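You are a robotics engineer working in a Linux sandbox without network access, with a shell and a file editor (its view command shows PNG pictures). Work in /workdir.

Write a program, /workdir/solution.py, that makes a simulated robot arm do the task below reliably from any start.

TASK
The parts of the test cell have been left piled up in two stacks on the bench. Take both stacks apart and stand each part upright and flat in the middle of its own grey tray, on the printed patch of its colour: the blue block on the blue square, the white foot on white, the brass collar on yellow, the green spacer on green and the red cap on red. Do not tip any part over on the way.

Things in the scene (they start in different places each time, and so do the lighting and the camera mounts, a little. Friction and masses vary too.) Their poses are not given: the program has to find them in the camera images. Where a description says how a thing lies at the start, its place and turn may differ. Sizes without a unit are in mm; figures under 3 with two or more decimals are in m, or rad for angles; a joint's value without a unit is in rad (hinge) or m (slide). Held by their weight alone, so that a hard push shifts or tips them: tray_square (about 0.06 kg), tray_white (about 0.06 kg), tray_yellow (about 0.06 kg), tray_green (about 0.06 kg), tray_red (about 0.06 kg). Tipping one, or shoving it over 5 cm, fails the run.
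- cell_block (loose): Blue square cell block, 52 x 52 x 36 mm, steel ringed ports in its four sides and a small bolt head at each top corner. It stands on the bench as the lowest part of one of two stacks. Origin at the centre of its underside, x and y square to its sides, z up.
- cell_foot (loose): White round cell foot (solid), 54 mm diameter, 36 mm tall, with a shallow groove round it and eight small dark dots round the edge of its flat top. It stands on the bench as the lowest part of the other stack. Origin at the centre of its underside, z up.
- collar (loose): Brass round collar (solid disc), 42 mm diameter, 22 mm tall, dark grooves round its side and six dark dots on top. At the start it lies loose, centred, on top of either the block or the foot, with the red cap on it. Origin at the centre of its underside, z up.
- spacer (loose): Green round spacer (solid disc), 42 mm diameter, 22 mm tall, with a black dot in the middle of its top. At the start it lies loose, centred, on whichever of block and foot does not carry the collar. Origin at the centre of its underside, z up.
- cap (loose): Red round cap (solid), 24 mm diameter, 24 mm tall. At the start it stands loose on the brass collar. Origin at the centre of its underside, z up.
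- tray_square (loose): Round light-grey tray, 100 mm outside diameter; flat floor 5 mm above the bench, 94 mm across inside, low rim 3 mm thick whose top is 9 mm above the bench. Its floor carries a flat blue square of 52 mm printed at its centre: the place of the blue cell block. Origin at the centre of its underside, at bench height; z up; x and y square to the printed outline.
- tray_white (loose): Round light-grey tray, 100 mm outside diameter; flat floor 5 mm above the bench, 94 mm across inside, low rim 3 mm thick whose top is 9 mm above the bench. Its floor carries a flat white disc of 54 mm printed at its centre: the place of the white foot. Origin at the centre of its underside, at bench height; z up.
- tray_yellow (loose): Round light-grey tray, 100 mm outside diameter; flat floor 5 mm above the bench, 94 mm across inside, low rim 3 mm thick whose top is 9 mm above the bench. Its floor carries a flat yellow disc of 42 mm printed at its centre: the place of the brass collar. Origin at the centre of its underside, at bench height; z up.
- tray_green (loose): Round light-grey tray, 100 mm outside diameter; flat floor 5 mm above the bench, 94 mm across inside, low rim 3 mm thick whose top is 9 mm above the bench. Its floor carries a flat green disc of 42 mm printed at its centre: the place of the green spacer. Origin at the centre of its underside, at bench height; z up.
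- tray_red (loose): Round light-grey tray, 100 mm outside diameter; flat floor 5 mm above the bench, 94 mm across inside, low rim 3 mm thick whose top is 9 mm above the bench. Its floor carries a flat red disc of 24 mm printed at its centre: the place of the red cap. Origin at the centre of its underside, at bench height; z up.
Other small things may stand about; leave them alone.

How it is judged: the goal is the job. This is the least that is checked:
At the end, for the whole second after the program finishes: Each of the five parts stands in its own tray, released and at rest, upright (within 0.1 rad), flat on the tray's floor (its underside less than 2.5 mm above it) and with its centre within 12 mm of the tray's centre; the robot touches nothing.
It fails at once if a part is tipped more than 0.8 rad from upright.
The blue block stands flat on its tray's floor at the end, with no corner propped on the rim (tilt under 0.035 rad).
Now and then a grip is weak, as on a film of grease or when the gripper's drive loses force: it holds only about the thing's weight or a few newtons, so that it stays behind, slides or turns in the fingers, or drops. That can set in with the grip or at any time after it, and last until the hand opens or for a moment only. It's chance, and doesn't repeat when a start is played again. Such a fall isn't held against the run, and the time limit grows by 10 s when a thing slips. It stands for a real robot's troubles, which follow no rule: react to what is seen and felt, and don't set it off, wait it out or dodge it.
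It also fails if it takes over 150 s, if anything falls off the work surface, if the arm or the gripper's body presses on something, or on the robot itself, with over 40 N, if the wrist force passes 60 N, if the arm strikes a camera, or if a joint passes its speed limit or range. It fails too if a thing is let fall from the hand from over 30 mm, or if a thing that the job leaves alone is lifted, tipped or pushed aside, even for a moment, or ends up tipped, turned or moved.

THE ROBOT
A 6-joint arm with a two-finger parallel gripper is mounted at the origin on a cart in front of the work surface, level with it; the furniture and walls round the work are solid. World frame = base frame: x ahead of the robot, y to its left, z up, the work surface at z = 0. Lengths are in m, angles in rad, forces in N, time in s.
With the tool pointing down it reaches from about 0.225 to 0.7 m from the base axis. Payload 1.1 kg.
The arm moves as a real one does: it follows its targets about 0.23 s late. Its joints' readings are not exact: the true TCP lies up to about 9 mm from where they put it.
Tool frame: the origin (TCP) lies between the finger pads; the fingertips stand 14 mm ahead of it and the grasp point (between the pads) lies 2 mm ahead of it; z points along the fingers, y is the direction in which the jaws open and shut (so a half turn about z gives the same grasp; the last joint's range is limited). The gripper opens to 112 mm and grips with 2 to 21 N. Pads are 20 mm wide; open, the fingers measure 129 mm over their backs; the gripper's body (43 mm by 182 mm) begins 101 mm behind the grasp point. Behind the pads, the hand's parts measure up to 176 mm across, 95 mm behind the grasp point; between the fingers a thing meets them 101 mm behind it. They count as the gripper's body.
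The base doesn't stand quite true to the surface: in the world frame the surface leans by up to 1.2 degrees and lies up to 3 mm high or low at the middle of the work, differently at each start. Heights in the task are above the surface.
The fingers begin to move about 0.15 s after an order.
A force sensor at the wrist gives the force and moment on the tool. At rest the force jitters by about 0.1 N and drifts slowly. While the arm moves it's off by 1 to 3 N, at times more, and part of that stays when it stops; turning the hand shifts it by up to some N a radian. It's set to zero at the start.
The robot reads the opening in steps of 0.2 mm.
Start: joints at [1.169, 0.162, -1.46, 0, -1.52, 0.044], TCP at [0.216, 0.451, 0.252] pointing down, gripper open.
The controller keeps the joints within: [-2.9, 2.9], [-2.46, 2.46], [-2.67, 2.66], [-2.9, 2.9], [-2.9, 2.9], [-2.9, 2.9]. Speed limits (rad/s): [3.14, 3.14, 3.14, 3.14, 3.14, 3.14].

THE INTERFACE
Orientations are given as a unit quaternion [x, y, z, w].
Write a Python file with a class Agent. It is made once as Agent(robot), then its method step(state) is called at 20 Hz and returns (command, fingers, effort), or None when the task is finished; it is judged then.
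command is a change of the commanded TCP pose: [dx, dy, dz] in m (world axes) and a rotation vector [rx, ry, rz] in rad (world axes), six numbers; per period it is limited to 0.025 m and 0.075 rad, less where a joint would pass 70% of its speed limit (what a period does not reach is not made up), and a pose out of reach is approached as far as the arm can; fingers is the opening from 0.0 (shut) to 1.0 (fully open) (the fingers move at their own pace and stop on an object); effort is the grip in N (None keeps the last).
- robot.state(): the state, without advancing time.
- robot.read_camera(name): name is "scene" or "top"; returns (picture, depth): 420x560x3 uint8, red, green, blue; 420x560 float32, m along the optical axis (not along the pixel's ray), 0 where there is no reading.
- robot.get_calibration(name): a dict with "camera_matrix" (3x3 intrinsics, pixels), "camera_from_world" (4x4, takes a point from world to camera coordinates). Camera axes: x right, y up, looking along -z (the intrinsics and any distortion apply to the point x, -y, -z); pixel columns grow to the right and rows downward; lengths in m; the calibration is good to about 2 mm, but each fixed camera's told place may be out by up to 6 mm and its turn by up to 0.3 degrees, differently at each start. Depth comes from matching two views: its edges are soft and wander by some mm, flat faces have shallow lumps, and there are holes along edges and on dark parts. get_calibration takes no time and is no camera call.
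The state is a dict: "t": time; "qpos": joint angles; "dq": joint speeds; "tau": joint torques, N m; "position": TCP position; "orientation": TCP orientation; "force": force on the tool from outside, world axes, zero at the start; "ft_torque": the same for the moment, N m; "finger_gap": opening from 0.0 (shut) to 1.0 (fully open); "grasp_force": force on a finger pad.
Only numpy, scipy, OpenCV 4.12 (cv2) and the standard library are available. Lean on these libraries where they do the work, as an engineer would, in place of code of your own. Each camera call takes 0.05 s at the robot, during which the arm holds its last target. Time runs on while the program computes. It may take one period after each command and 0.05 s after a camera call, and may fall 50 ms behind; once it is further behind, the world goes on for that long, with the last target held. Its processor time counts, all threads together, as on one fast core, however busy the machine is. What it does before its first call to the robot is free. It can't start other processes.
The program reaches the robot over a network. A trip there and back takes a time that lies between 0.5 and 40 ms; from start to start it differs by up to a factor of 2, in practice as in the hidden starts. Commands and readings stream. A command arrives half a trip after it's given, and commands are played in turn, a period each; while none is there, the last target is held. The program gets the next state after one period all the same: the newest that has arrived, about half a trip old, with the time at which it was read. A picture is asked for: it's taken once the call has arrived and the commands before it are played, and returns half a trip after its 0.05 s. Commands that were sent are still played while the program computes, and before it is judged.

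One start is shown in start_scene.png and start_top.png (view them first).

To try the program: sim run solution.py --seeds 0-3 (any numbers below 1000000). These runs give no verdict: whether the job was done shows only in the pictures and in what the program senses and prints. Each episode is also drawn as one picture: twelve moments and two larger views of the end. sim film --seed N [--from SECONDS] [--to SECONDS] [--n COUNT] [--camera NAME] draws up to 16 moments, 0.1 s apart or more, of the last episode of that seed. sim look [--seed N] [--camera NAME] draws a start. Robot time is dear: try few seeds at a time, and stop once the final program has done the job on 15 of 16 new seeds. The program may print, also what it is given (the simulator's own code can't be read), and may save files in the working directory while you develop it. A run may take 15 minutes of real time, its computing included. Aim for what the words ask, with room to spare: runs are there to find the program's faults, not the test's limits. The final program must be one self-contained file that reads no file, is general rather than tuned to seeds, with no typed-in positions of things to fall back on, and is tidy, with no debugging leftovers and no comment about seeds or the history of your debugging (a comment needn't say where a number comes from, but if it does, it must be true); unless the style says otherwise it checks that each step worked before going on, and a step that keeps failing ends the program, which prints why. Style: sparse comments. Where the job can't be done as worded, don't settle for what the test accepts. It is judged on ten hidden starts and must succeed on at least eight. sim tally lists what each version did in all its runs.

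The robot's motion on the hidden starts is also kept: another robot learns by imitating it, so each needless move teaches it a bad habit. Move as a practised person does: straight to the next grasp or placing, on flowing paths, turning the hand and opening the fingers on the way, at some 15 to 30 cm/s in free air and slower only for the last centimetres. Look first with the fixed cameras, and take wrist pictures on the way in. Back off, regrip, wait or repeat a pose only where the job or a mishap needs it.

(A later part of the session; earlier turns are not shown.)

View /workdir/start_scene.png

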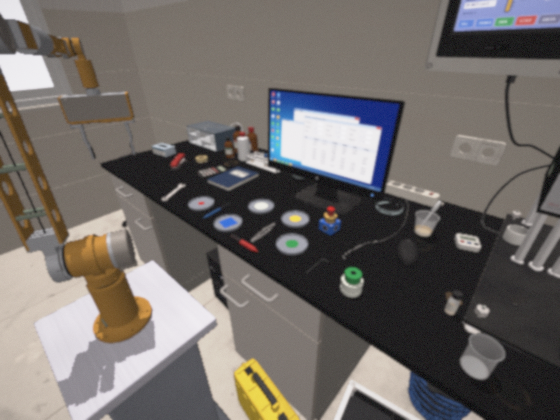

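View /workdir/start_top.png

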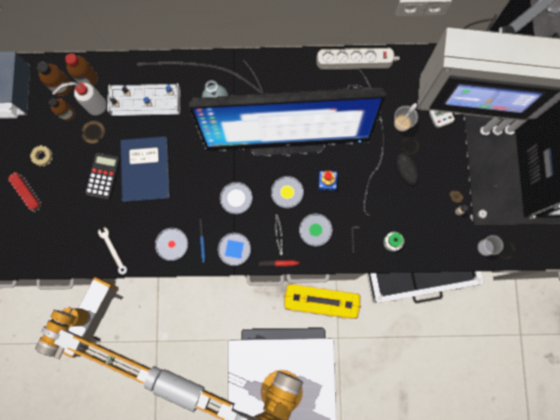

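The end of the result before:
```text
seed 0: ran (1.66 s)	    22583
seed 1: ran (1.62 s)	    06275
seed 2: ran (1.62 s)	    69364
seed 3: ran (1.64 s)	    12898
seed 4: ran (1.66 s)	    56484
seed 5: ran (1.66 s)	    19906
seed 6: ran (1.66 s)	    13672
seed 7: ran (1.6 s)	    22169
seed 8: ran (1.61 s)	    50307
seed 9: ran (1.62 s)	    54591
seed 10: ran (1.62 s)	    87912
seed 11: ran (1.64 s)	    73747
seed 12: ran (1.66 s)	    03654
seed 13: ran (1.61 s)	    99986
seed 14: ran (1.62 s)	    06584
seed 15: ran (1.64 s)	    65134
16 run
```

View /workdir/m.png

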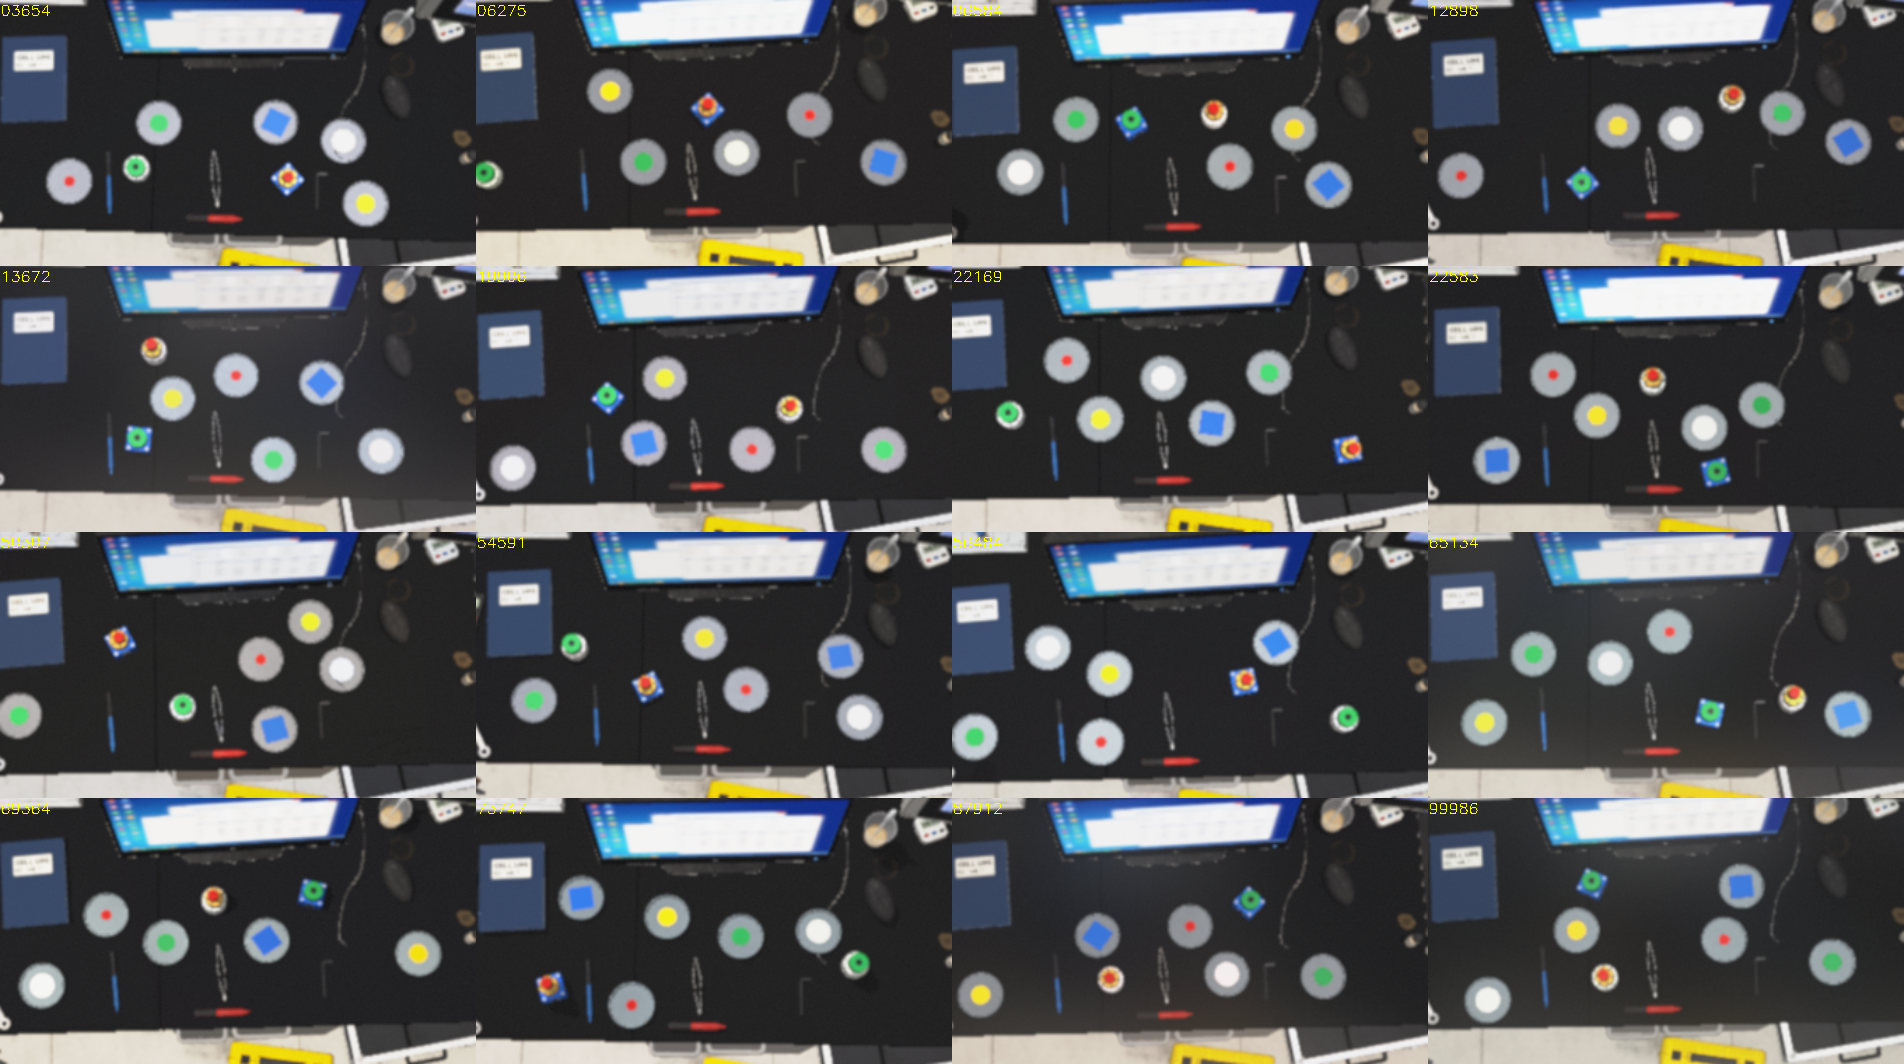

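```bash
cd /workdir; cat > probe.py <<'E'
import numpy as np, pickle
from scipy.spatial.transform import Rotation as R
def rot(yaw): return R.from_euler('z',yaw)*R.from_euler('x',np.pi)
class Agent:
    def __init__(s, robot):
        s.r=robot; s.log=[]; s.shots=[]; s.g=s.run()
    def shot(s):
        d={'st':s.r.state()}
        for n in ('top','scene'):
            d[n]=[s.r.read_camera(n)]; d[n+'_cal']=s.r.get_calibration(n)
        s.shots.append(d)
    def run(s):
        st=s.st; p=st['position'].copy(); o=R.from_quat(st['orientation'])
        s.shot()
        for q,yaw,f in [((.36,.33,.13),.7,.6),((.5,.1,.13),.2,.6),((.55,-.15,.13),-.2,.6),((.38,-.35,.13),-.7,.6),((.4,-.1,.13),.8,1),((.4,-.1,.13),-.8,.3),((.4,0,.13),0,0)]:
            q=np.array(q); dv=(rot(yaw)*o.inv()).as_rotvec(); dp=q-p
            n=int(max(np.linalg.norm(dp)/.2*20,np.linalg.norm(dv)/.04,10))
            u=np.linspace(0,1,n+1); w=np.diff(3*u*u-2*u**3)
            for k in w: yield np.r_[dp*k,dv*k],f,10
            p=q;o=rot(yaw)
            for k in range(16): yield np.zeros(6),f,10
            s.shot()
        k='%05d'%(abs(s.shots[0]['top_cal']['camera_from_world'][1,3])*1e7%1e5)
        pickle.dump((s.log,s.shots),open(f'data/p{k}.pkl','wb'))
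    def step(s, st):
        s.st=st; c=next(s.g,None); s.log.append((st,c)); return c
E
sim run probe.py --seeds 0-1; ls pics data
cat > m2.py <<'E'
import numpy as np,pickle,cv2,glob
log,sh=pickle.load(open('data/p22583.pkl','rb'))
for n in('top','scene'):
    cv2.imwrite(f'm_{n}.png',np.vstack([np.hstack([d[n][0][0][...,::-1] for d in sh[i:i+3]]) for i in (1,4)]))
E
python3 m2.py
```

View /workdir/m_top.png

View /workdir/m_scene.png

```text
seed 0: ran (18.12 s)
  peaks (forces smoothed over 0.04 s; joint_speed as a share of its limit): {'wrist_N': 0.97, 'joint_speed': 0.38}
seed 1: ran (17.94 s)
  peaks (forces smoothed over 0.04 s; joint_speed as a share of its limit): {'wrist_N': 1.0, 'joint_speed': 0.38}
seed 0 drawn, picture: /workdir/pics/film_20_0.png
seed 1 drawn, picture: /workdir/pics/film_20_1.png
2 run
data:
g03654.pkl
g06275.pkl
g06584.pkl
g12898.pkl
g13672.pkl
g19906.pkl
g22169.pkl
g22583.pkl
g50307.pkl
g54591.pkl
g56484.pkl
g65134.pkl
g69364.pkl
g73747.pkl
g87912.pkl
g99986.pkl
p06275.pkl
p22583.pkl

pics:
film_20_0.png
film_20_1.png
```

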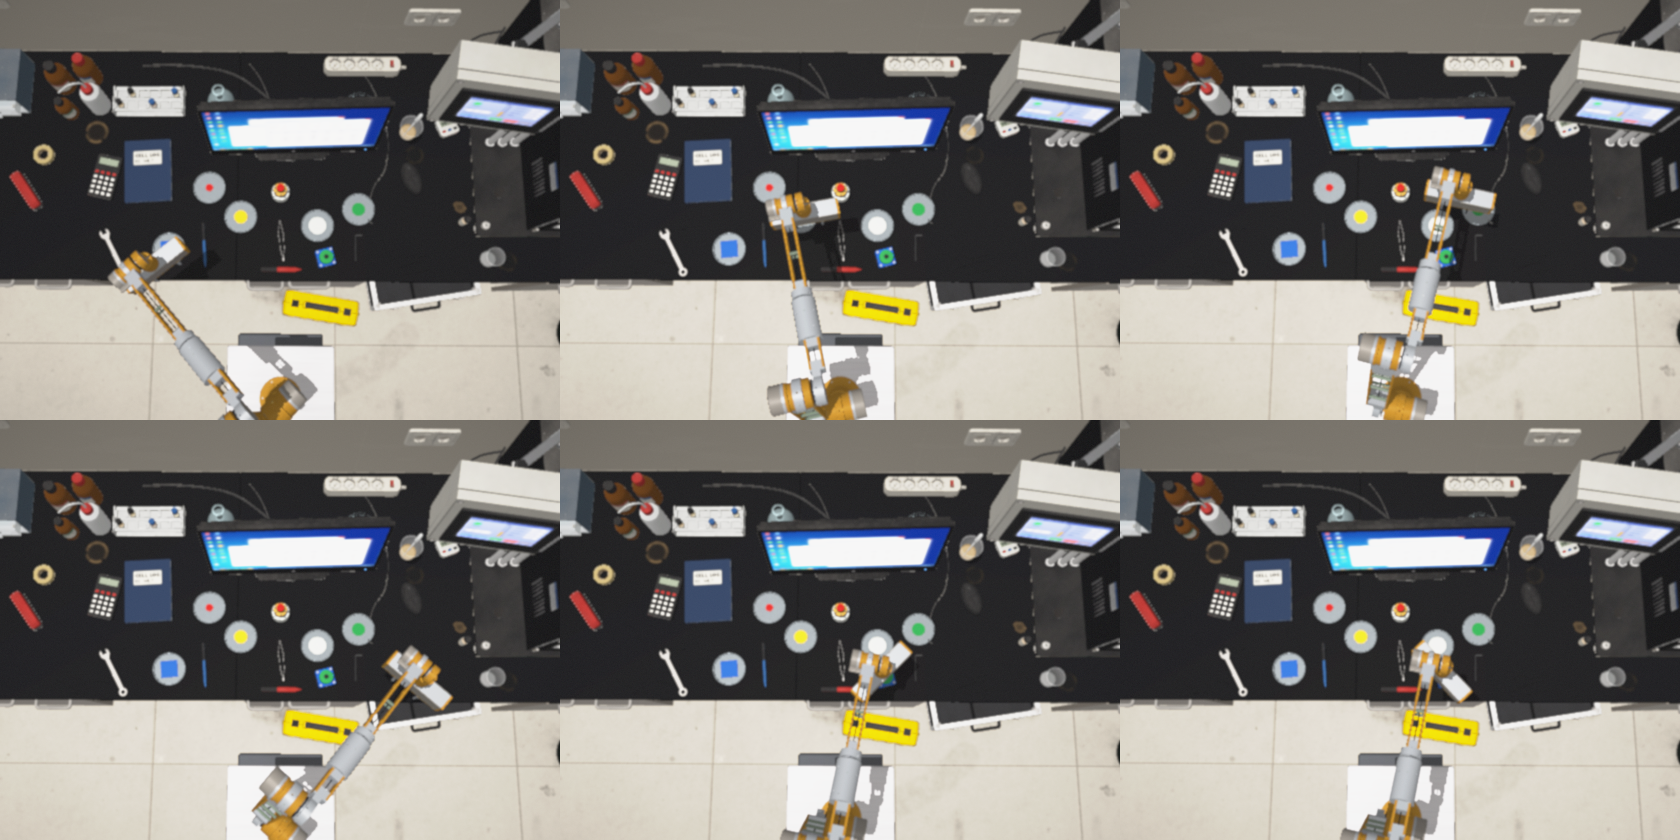

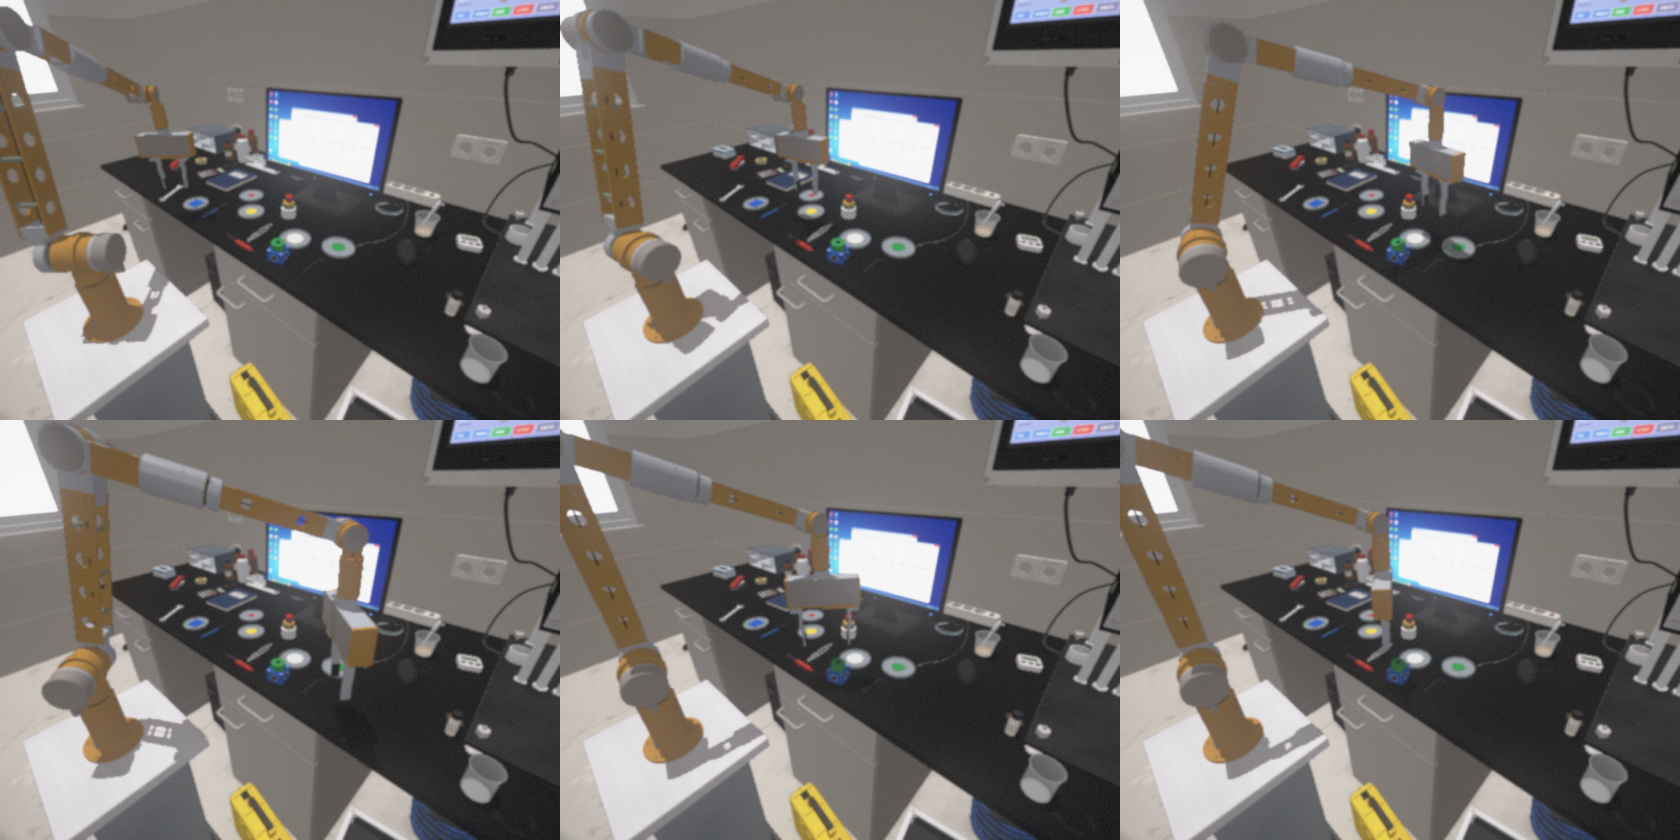

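```bash
cd /workdir; python3 -c "import matplotlib; print(matplotlib.__version__)"; cat > m3.py <<'E'
import numpy as np,pickle,cv2,glob
from scipy.spatial.transform import Rotation as R
def cloud(d,n,i=0):
    im,dp=d[n][i]
    K=d[n+'_cal']['camera_matrix'];T=np.linalg.inv(d[n+'_cal']['camera_from_world'])
    v,u=np.mgrid[:420,:560]
    P=np.stack([(u-K[0,2])/K[0,0]*dp,-(v-K[1,2])/K[1,1]*dp,-dp],-1)@T[:3,:3].T+T[:3,3]
    return P[dp>0],im[dp>0]
if __name__=='__main__':
  log,sh=pickle.load(open('data/p22583.pkl','rb'))
  cols=[];crops=[]
  for d in sh:
    st=d['st'];Rm=R.from_quat(st['orientation']).as_matrix()
    im=np.full((1100,240,3),30,'u1')
    for n in('top','scene'):
        P,c=cloud(d,n);L=(P-st['position'])@Rm
        m=(abs(L[:,0])<.06)&(abs(L[:,1])<.12)&(L[:,2]<.035)&(L[:,2]>-.25)
        L=L[m]*1000;c=c[m][:,::-1]
        col=(0,255,0) if n=='top' else (255,255,255)
        for l in L:
            im[int(260+l[2]),int(120+l[1])]=col
            im[int(560+l[2]),int(120+l[0])]=col
            if -175<l[2]<-100: im[int(680+l[0]),int(120+l[1])]=col
            if -90<l[2]: im[int(820+l[0]),int(120+l[1])]=col
    for y in(260,560,680,820): cv2.drawMarker(im,(120,y),(0,0,255),0,12)
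    K=d['scene_cal']['camera_matrix'];p=d['scene_cal']['camera_from_world']@np.r_[st['position']+[0,0,.08],1]
    u,v=int(K[0,2]+K[0,0]*p[0]/-p[2]),int(K[1,2]+K[0,0]*p[1]/p[2])
    im[860:]=cv2.resize(d['scene'][0][0][v-50:v+50,u-50:u+50,::-1],(240,240),interpolation=cv2.INTER_CUBIC)
    cols.append(im)
  cv2.imwrite('m.png',np.hstack(cols))
  np.set_printoptions(precision=4,suppress=True,linewidth=200)
  p=log[0][0]['position'].copy()
  for st,c in log[:90]:
    p=p+c[0][:3];print('%.3f'%st['t'],p,st['position'],st['force'].round(2),round(st['finger_gap'],3),c[1])
  for d in sh: print(d['st']['position'],d['st']['qpos'],R.from_quat(d['st']['orientation']).as_matrix()[:,2],d['st']['force'],d['st']['finger_gap'])
E
python3 m3.py
```

View /workdir/m.png

View /workdir/pics/film_20_0.png

```text
0.000 [0.2149 0.4521 0.2516] [0.214  0.4528 0.2523] [0. 0. 0.] 0.999 0.6
0.217 [0.2174 0.45   0.2495] [0.214  0.4528 0.2524] [-0.01  0.03  0.01] 0.999 0.6
0.267 [0.2214 0.4466 0.2461] [0.214  0.4528 0.2524] [ 0.01 -0.11 -0.03] 0.999 0.6
0.317 [0.2267 0.4421 0.2417] [0.214  0.4528 0.2524] [ 0.   -0.13  0.05] 0.999 0.6
0.367 [0.2332 0.4367 0.2362] [0.2143 0.4527 0.2525] [-0.47  0.35  0.08] 0.999 0.6
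0.417 [0.2407 0.4304 0.23  ] [0.2156 0.4524 0.2527] [-0.78  0.13  0.37] 0.967 0.6
0.467 [0.2489 0.4234 0.2231] [0.2179 0.4512 0.2519] [-0.31  0.37  0.43] 0.918 0.6
0.517 [0.2579 0.4159 0.2156] [0.2211 0.4485 0.2494] [-0.22  0.55 -0.08] 0.861 0.6
0.567 [0.2673 0.408  0.2077] [0.2253 0.4449 0.2458] [-0.08  1.1  -0.93] 0.802 0.6
0.617 [0.2771 0.3998 0.1995] [0.2305 0.4403 0.2412] [-0.73  0.62 -0.18] 0.741 0.6
0.667 [0.287  0.3914 0.1912] [0.2368 0.435  0.2358] [0.08 0.61 0.65] 0.682 0.6
0.717 [0.2969 0.3831 0.1828] [0.2439 0.4292 0.2298] [-0.47 -0.59  0.08] 0.631 0.6
0.767 [0.3067 0.3749 0.1747] [0.2518 0.4228 0.2233] [-1.05 -0.39  1.57] 0.61 0.6
0.817 [0.3161 0.3669 0.1668] [0.2603 0.4158 0.2163] [-0.69 -0.17  0.69] 0.604 0.6
0.867 [0.3251 0.3594 0.1593] [0.2693 0.4085 0.2089] [ 0.79 -0.79 -0.59] 0.602 0.6
0.917 [0.3333 0.3524 0.1523] [0.2786 0.4008 0.2014] [ 1.08 -0.88 -1.55] 0.6 0.6
0.967 [0.3408 0.3461 0.1461] [0.288  0.3929 0.1943] [ 0.47 -1.24 -0.94] 0.6 0.6
1.017 [0.3473 0.3407 0.1407] [0.2975 0.3851 0.1872] [ 3.06 -0.32 -0.05] 0.6 0.6
1.067 [0.3526 0.3362 0.1362] [0.3068 0.3772 0.1797] [ 1.94  0.78 -0.03] 0.6 0.6
1.117 [0.3566 0.3329 0.1328] [0.3158 0.3696 0.1723] [ 1.7  -0.17 -0.05] 0.6 0.6
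1.167 [0.3591 0.3307 0.1307] [0.3246 0.362  0.1653] [ 3.1  -1.09 -0.85] 0.6 0.6
1.217 [0.36 0.33 0.13] [0.3331 0.3547 0.1586] [ 3.78 -0.59 -1.06] 0.6 0.6
1.267 [0.36 0.33 0.13] [0.3413 0.3475 0.1527] [ 3.77 -2.02 -0.32] 0.6 0.6
1.317 [0.36 0.33 0.13] [0.347  0.3423 0.1475] [ 2.   -1.15 -0.8 ] 0.6 0.6
1.367 [0.36 0.33 0.13] [0.352  0.3378 0.1431] [ 3.62 -0.42 -0.81] 0.6 0.6
1.417 [0.36 0.33 0.13] [0.3554 0.3346 0.1396] [ 3.22 -1.48 -0.97] 0.6 0.6
1.467 [0.36 0.33 0.13] [0.3578 0.3323 0.1369] [ 3.69 -1.64 -0.42] 0.6 0.6
1.517 [0.36 0.33 0.13] [0.3593 0.3308 0.135 ] [ 3.72 -1.07 -0.3 ] 0.6 0.6
1.567 [0.36 0.33 0.13] [0.3602 0.3299 0.1336] [ 3.16 -1.45 -0.19] 0.6 0.6
1.617 [0.36 0.33 0.13] [0.3608 0.3294 0.1326] [ 3.39 -1.24 -0.02] 0.6 0.6
1.667 [0.36 0.33 0.13] [0.3611 0.3291 0.1319] [ 3.72 -1.41 -0.21] 0.6 0.6
1.717 [0.36 0.33 0.13] [0.3612 0.329  0.1314] [ 3.57 -1.08 -0.19] 0.6 0.6
1.767 [0.36 0.33 0.13] [0.3612 0.329  0.1311] [ 3.46 -1.15 -0.39] 0.6 0.6
1.817 [0.36 0.33 0.13] [0.3611 0.329  0.1308] [ 3.52 -1.38 -0.33] 0.6 0.6
1.867 [0.36 0.33 0.13] [0.3609 0.3292 0.1306] [ 3.62 -1.4  -0.12] 0.6 0.6
1.917 [0.36 0.33 0.13] [0.3607 0.3295 0.1305] [ 3.73 -1.44 -0.07] 0.6 0.6
1.967 [0.36 0.33 0.13] [0.3602 0.3299 0.1304] [ 3.76 -1.5  -0.21] 0.6 0.6
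2.017 [0.36 0.33 0.13] [0.3598 0.3304 0.1303] [ 2.73 -0.65 -0.14] 0.6 0.6
2.067 [0.3606 0.329  0.13  ] [0.3602 0.33   0.1303] [ 3.56 -1.62 -0.37] 0.6 0.6
2.300 [0.3624 0.3261 0.13  ] [0.3612 0.3289 0.1302] [ 3.16 -1.1  -0.12] 0.6 0.6
2.350 [0.3652 0.3215 0.13  ] [0.3613 0.3287 0.1302] [ 3.33 -1.37 -0.21] 0.6 0.6
2.400 [0.3689 0.3153 0.13  ] [0.3614 0.3285 0.1301] [ 3.23 -1.19 -0.37] 0.6 0.6
2.450 [0.3735 0.3078 0.13  ] [0.3617 0.3279 0.13  ] [ 3.12 -0.88 -0.23] 0.6 0.6
2.500 [0.3789 0.2989 0.13  ] [0.3624 0.3267 0.1297] [ 2.99 -1.2  -0.27] 0.6 0.6
2.550 [0.385 0.289 0.13 ] [0.3638 0.3245 0.1291] [ 3.15 -1.05 -0.08] 0.6 0.6
2.600 [0.3916 0.2781 0.13  ] [0.3657 0.321  0.1285] [ 2.97 -1.56 -0.43] 0.6 0.6
2.650 [0.3987 0.2664 0.13  ] [0.3686 0.3163 0.1283] [ 3.58 -1.14 -0.16] 0.6 0.6
2.700 [0.4062 0.2541 0.13  ] [0.3723 0.3105 0.1285] [ 3.3  -0.52 -0.89] 0.6 0.6
2.750 [0.414  0.2413 0.13  ] [0.3768 0.3035 0.1287] [ 4.1  -0.4  -1.07] 0.6 0.6
2.800 [0.4219 0.2282 0.13  ] [0.382  0.2953 0.1288] [ 4.43 -1.4  -1.2 ] 0.6 0.6
2.850 [0.43  0.215 0.13 ] [0.3878 0.2861 0.1288] [ 4.22 -2.4   0.54] 0.6 0.6
2.900 [0.4381 0.2018 0.13  ] [0.3942 0.276  0.1289] [ 4.44 -2.41  0.31] 0.6 0.6
2.950 [0.446  0.1887 0.13  ] [0.401  0.2651 0.1289] [ 4.8  -1.77  0.45] 0.6 0.6
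3.000 [0.4538 0.1759 0.13  ] [0.4082 0.2535 0.1289] [ 3.56 -3.78  0.49] 0.6 0.6
3.050 [0.4613 0.1636 0.13  ] [0.4156 0.2413 0.1289] [ 4.34 -3.34  1.01] 0.6 0.6
3.100 [0.4684 0.1519 0.13  ] [0.4228 0.2286 0.1289] [ 5.81 -1.24  0.51] 0.6 0.6
3.150 [0.475 0.141 0.13 ] [0.4297 0.2155 0.1287] [ 5.26 -2.52 -0.49] 0.6 0.6
3.200 [0.4811 0.1311 0.13  ] [0.4368 0.2026 0.1286] [ 4.63 -3.67 -0.34] 0.6 0.6
3.250 [0.4865 0.1222 0.13  ] [0.4442 0.1899 0.1287] [ 5.35 -3.61  0.28] 0.6 0.6
3.300 [0.4911 0.1147 0.13  ] [0.4516 0.1777 0.1287] [ 5.65 -4.09 -0.44] 0.6 0.6
3.350 [0.4948 0.1085 0.13  ] [0.4591 0.1658 0.1288] [ 5.13 -5.02  0.04] 0.6 0.6
3.400 [0.4976 0.1039 0.13  ] [0.4664 0.1544 0.1288] [ 5.38 -4.4   0.5 ] 0.6 0.6
3.450 [0.4994 0.101  0.13  ] [0.4728 0.143  0.1288] [ 5.43 -4.01  0.87] 0.6 0.6
3.500 [0.5  0.1  0.13] [0.4789 0.132  0.1288] [ 6.85 -4.17 -1.07] 0.6 0.6
3.550 [0.5  0.1  0.13] [0.484  0.1231 0.1288] [ 6.54 -5.15 -1.02] 0.6 0.6
3.600 [0.5  0.1  0.13] [0.4882 0.1155 0.1288] [ 5.7  -4.8  -1.14] 0.6 0.6
3.650 [0.5  0.1  0.13] [0.4917 0.1094 0.1288] [ 5.77 -5.02 -0.67] 0.6 0.6
3.700 [0.5  0.1  0.13] [0.4945 0.1051 0.129 ] [ 6.3  -5.32  0.04] 0.6 0.6
3.750 [0.5  0.1  0.13] [0.4967 0.1022 0.1292] [ 6.28 -4.84 -0.4 ] 0.6 0.6
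3.800 [0.5  0.1  0.13] [0.4982 0.1004 0.1294] [ 6.47 -5.07  0.12] 0.6 0.6
3.850 [0.5  0.1  0.13] [0.4993 0.0994 0.1296] [ 6.45 -4.88  0.  ] 0.6 0.6
3.900 [0.5  0.1  0.13] [0.5    0.0989 0.1298] [ 6.29 -4.93 -0.42] 0.6 0.6
3.950 [0.5  0.1  0.13] [0.5004 0.0987 0.1299] [ 6.12 -4.54 -0.22] 0.6 0.6
4.000 [0.5  0.1  0.13] [0.5007 0.0987 0.1299] [ 5.87 -4.49 -0.18] 0.6 0.6
4.050 [0.5  0.1  0.13] [0.5009 0.0989 0.13  ] [ 6.14 -4.63 -0.15] 0.6 0.6
4.100 [0.5  0.1  0.13] [0.501  0.0994 0.13  ] [ 6.19 -4.8  -0.13] 0.6 0.6
4.150 [0.5  0.1  0.13] [0.501  0.1001 0.13  ] [ 6.2  -4.81 -0.18] 0.6 0.6
4.200 [0.5  0.1  0.13] [0.5008 0.101  0.1301] [ 6.37 -4.73  0.16] 0.6 0.6
4.250 [0.5  0.1  0.13] [0.5009 0.1008 0.1301] [ 6.38 -5.09  0.1 ] 0.6 0.6
4.300 [0.5  0.1  0.13] [0.5011 0.1003 0.1301] [ 6.35 -4.83 -0.1 ] 0.6 0.6
4.350 [0.5002 0.0988 0.13  ] [0.5012 0.1    0.1301] [ 6.18 -4.83 -0.37] 0.6 0.6
4.583 [0.5009 0.0955 0.13  ] [0.5014 0.0988 0.1301] [ 6.31 -4.69 -0.18] 0.6 0.6
4.633 [0.502  0.0901 0.13  ] [0.5015 0.0987 0.1301] [ 6.24 -4.57 -0.13] 0.6 0.6
4.683 [0.5034 0.0828 0.13  ] [0.5015 0.0984 0.1301] [ 5.94 -4.87  0.06] 0.6 0.6
4.733 [0.5052 0.074  0.13  ] [0.5016 0.0979 0.1301] [ 6.31 -4.61  0.1 ] 0.6 0.6
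4.783 [0.5073 0.0637 0.13  ] [0.5019 0.0965 0.1301] [ 5.91 -4.6  -0.3 ] 0.6 0.6
4.833 [0.5096 0.0522 0.13  ] [0.5025 0.094  0.1301] [ 6.21 -4.36 -0.4 ] 0.6 0.6
4.883 [0.5121 0.0396 0.13  ] [0.5033 0.0901 0.1301] [ 6.51 -4.78  0.26] 0.6 0.6
4.933 [0.5148 0.0261 0.13  ] [0.5044 0.0847 0.1301] [ 6.78 -3.62  0.17] 0.6 0.6
4.983 [0.5176 0.012  0.13  ] [0.5059 0.0779 0.1301] [ 7.14 -4.62  0.47] 0.6 0.6
[0.214  0.4528 0.2523] [ 1.1714  0.1615 -1.46    0.0029 -1.5172  0.0437] [-0.0016  0.0038 -1.    ] [0. 0. 0.] 0.9992114695340502
[0.3602 0.33   0.1303] [ 0.7882  0.1943 -1.707  -0.0029 -1.2431  0.0868] [ 0.     -0.0039 -1.    ] [ 3.5636 -1.6246 -0.3654] 0.6002867383512545
[0.5012 0.1    0.1301] [ 0.2414  0.2508 -1.6394 -0.0028 -1.2545  0.0403] [-0.0023 -0.0033 -1.    ] [ 6.1806 -4.8309 -0.3737] 0.6002867383512545
[ 0.5512 -0.1497  0.1301] [-0.2253  0.4029 -1.4425 -0.0029 -1.3018 -0.0261] [-0.0061 -0.0015 -1.    ] [ 6.9586 -8.1245 -0.1213] 0.6002867383512545
[ 0.3829 -0.3502  0.1301] [-0.697   0.2702 -1.6152 -0.0029 -1.2592  0.002 ] [-0.0041 -0.0002 -1.    ] [  6.0746 -12.2432  -0.3141] 0.6002867383512545
[ 0.4015 -0.1018  0.1301] [-0.1924  0.0031 -1.9161 -0.0044 -1.2215 -0.9884] [ 0.0001 -0.0042 -1.    ] [ 2.5528 -1.0264 -0.3029] 0.9992114695340502
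[ 0.4015 -0.1017  0.1301] [-0.1945  0.0071 -1.9119 -0.001  -1.2268  0.6086] [-0.0044 -0.0001 -1.    ] [  5.8058 -13.1521  -0.1086] 0.30014336917562723
[ 0.4016 -0.0018  0.1302] [ 0.0523 -0.027  -1.9455 -0.003  -1.226   0.0557] [-0.0028 -0.003  -1.    ] [ 6.8489 -6.3274 -0.1155] 0.003799283154121864
Traceback (most recent call last):
  File "<string>", line 1, in <module>
    import matplotlib; print(matplotlib.__version__)
    ^^^^^^^^^^^^^^^^^
ModuleNotFoundError: No module named 'matplotlib'
```

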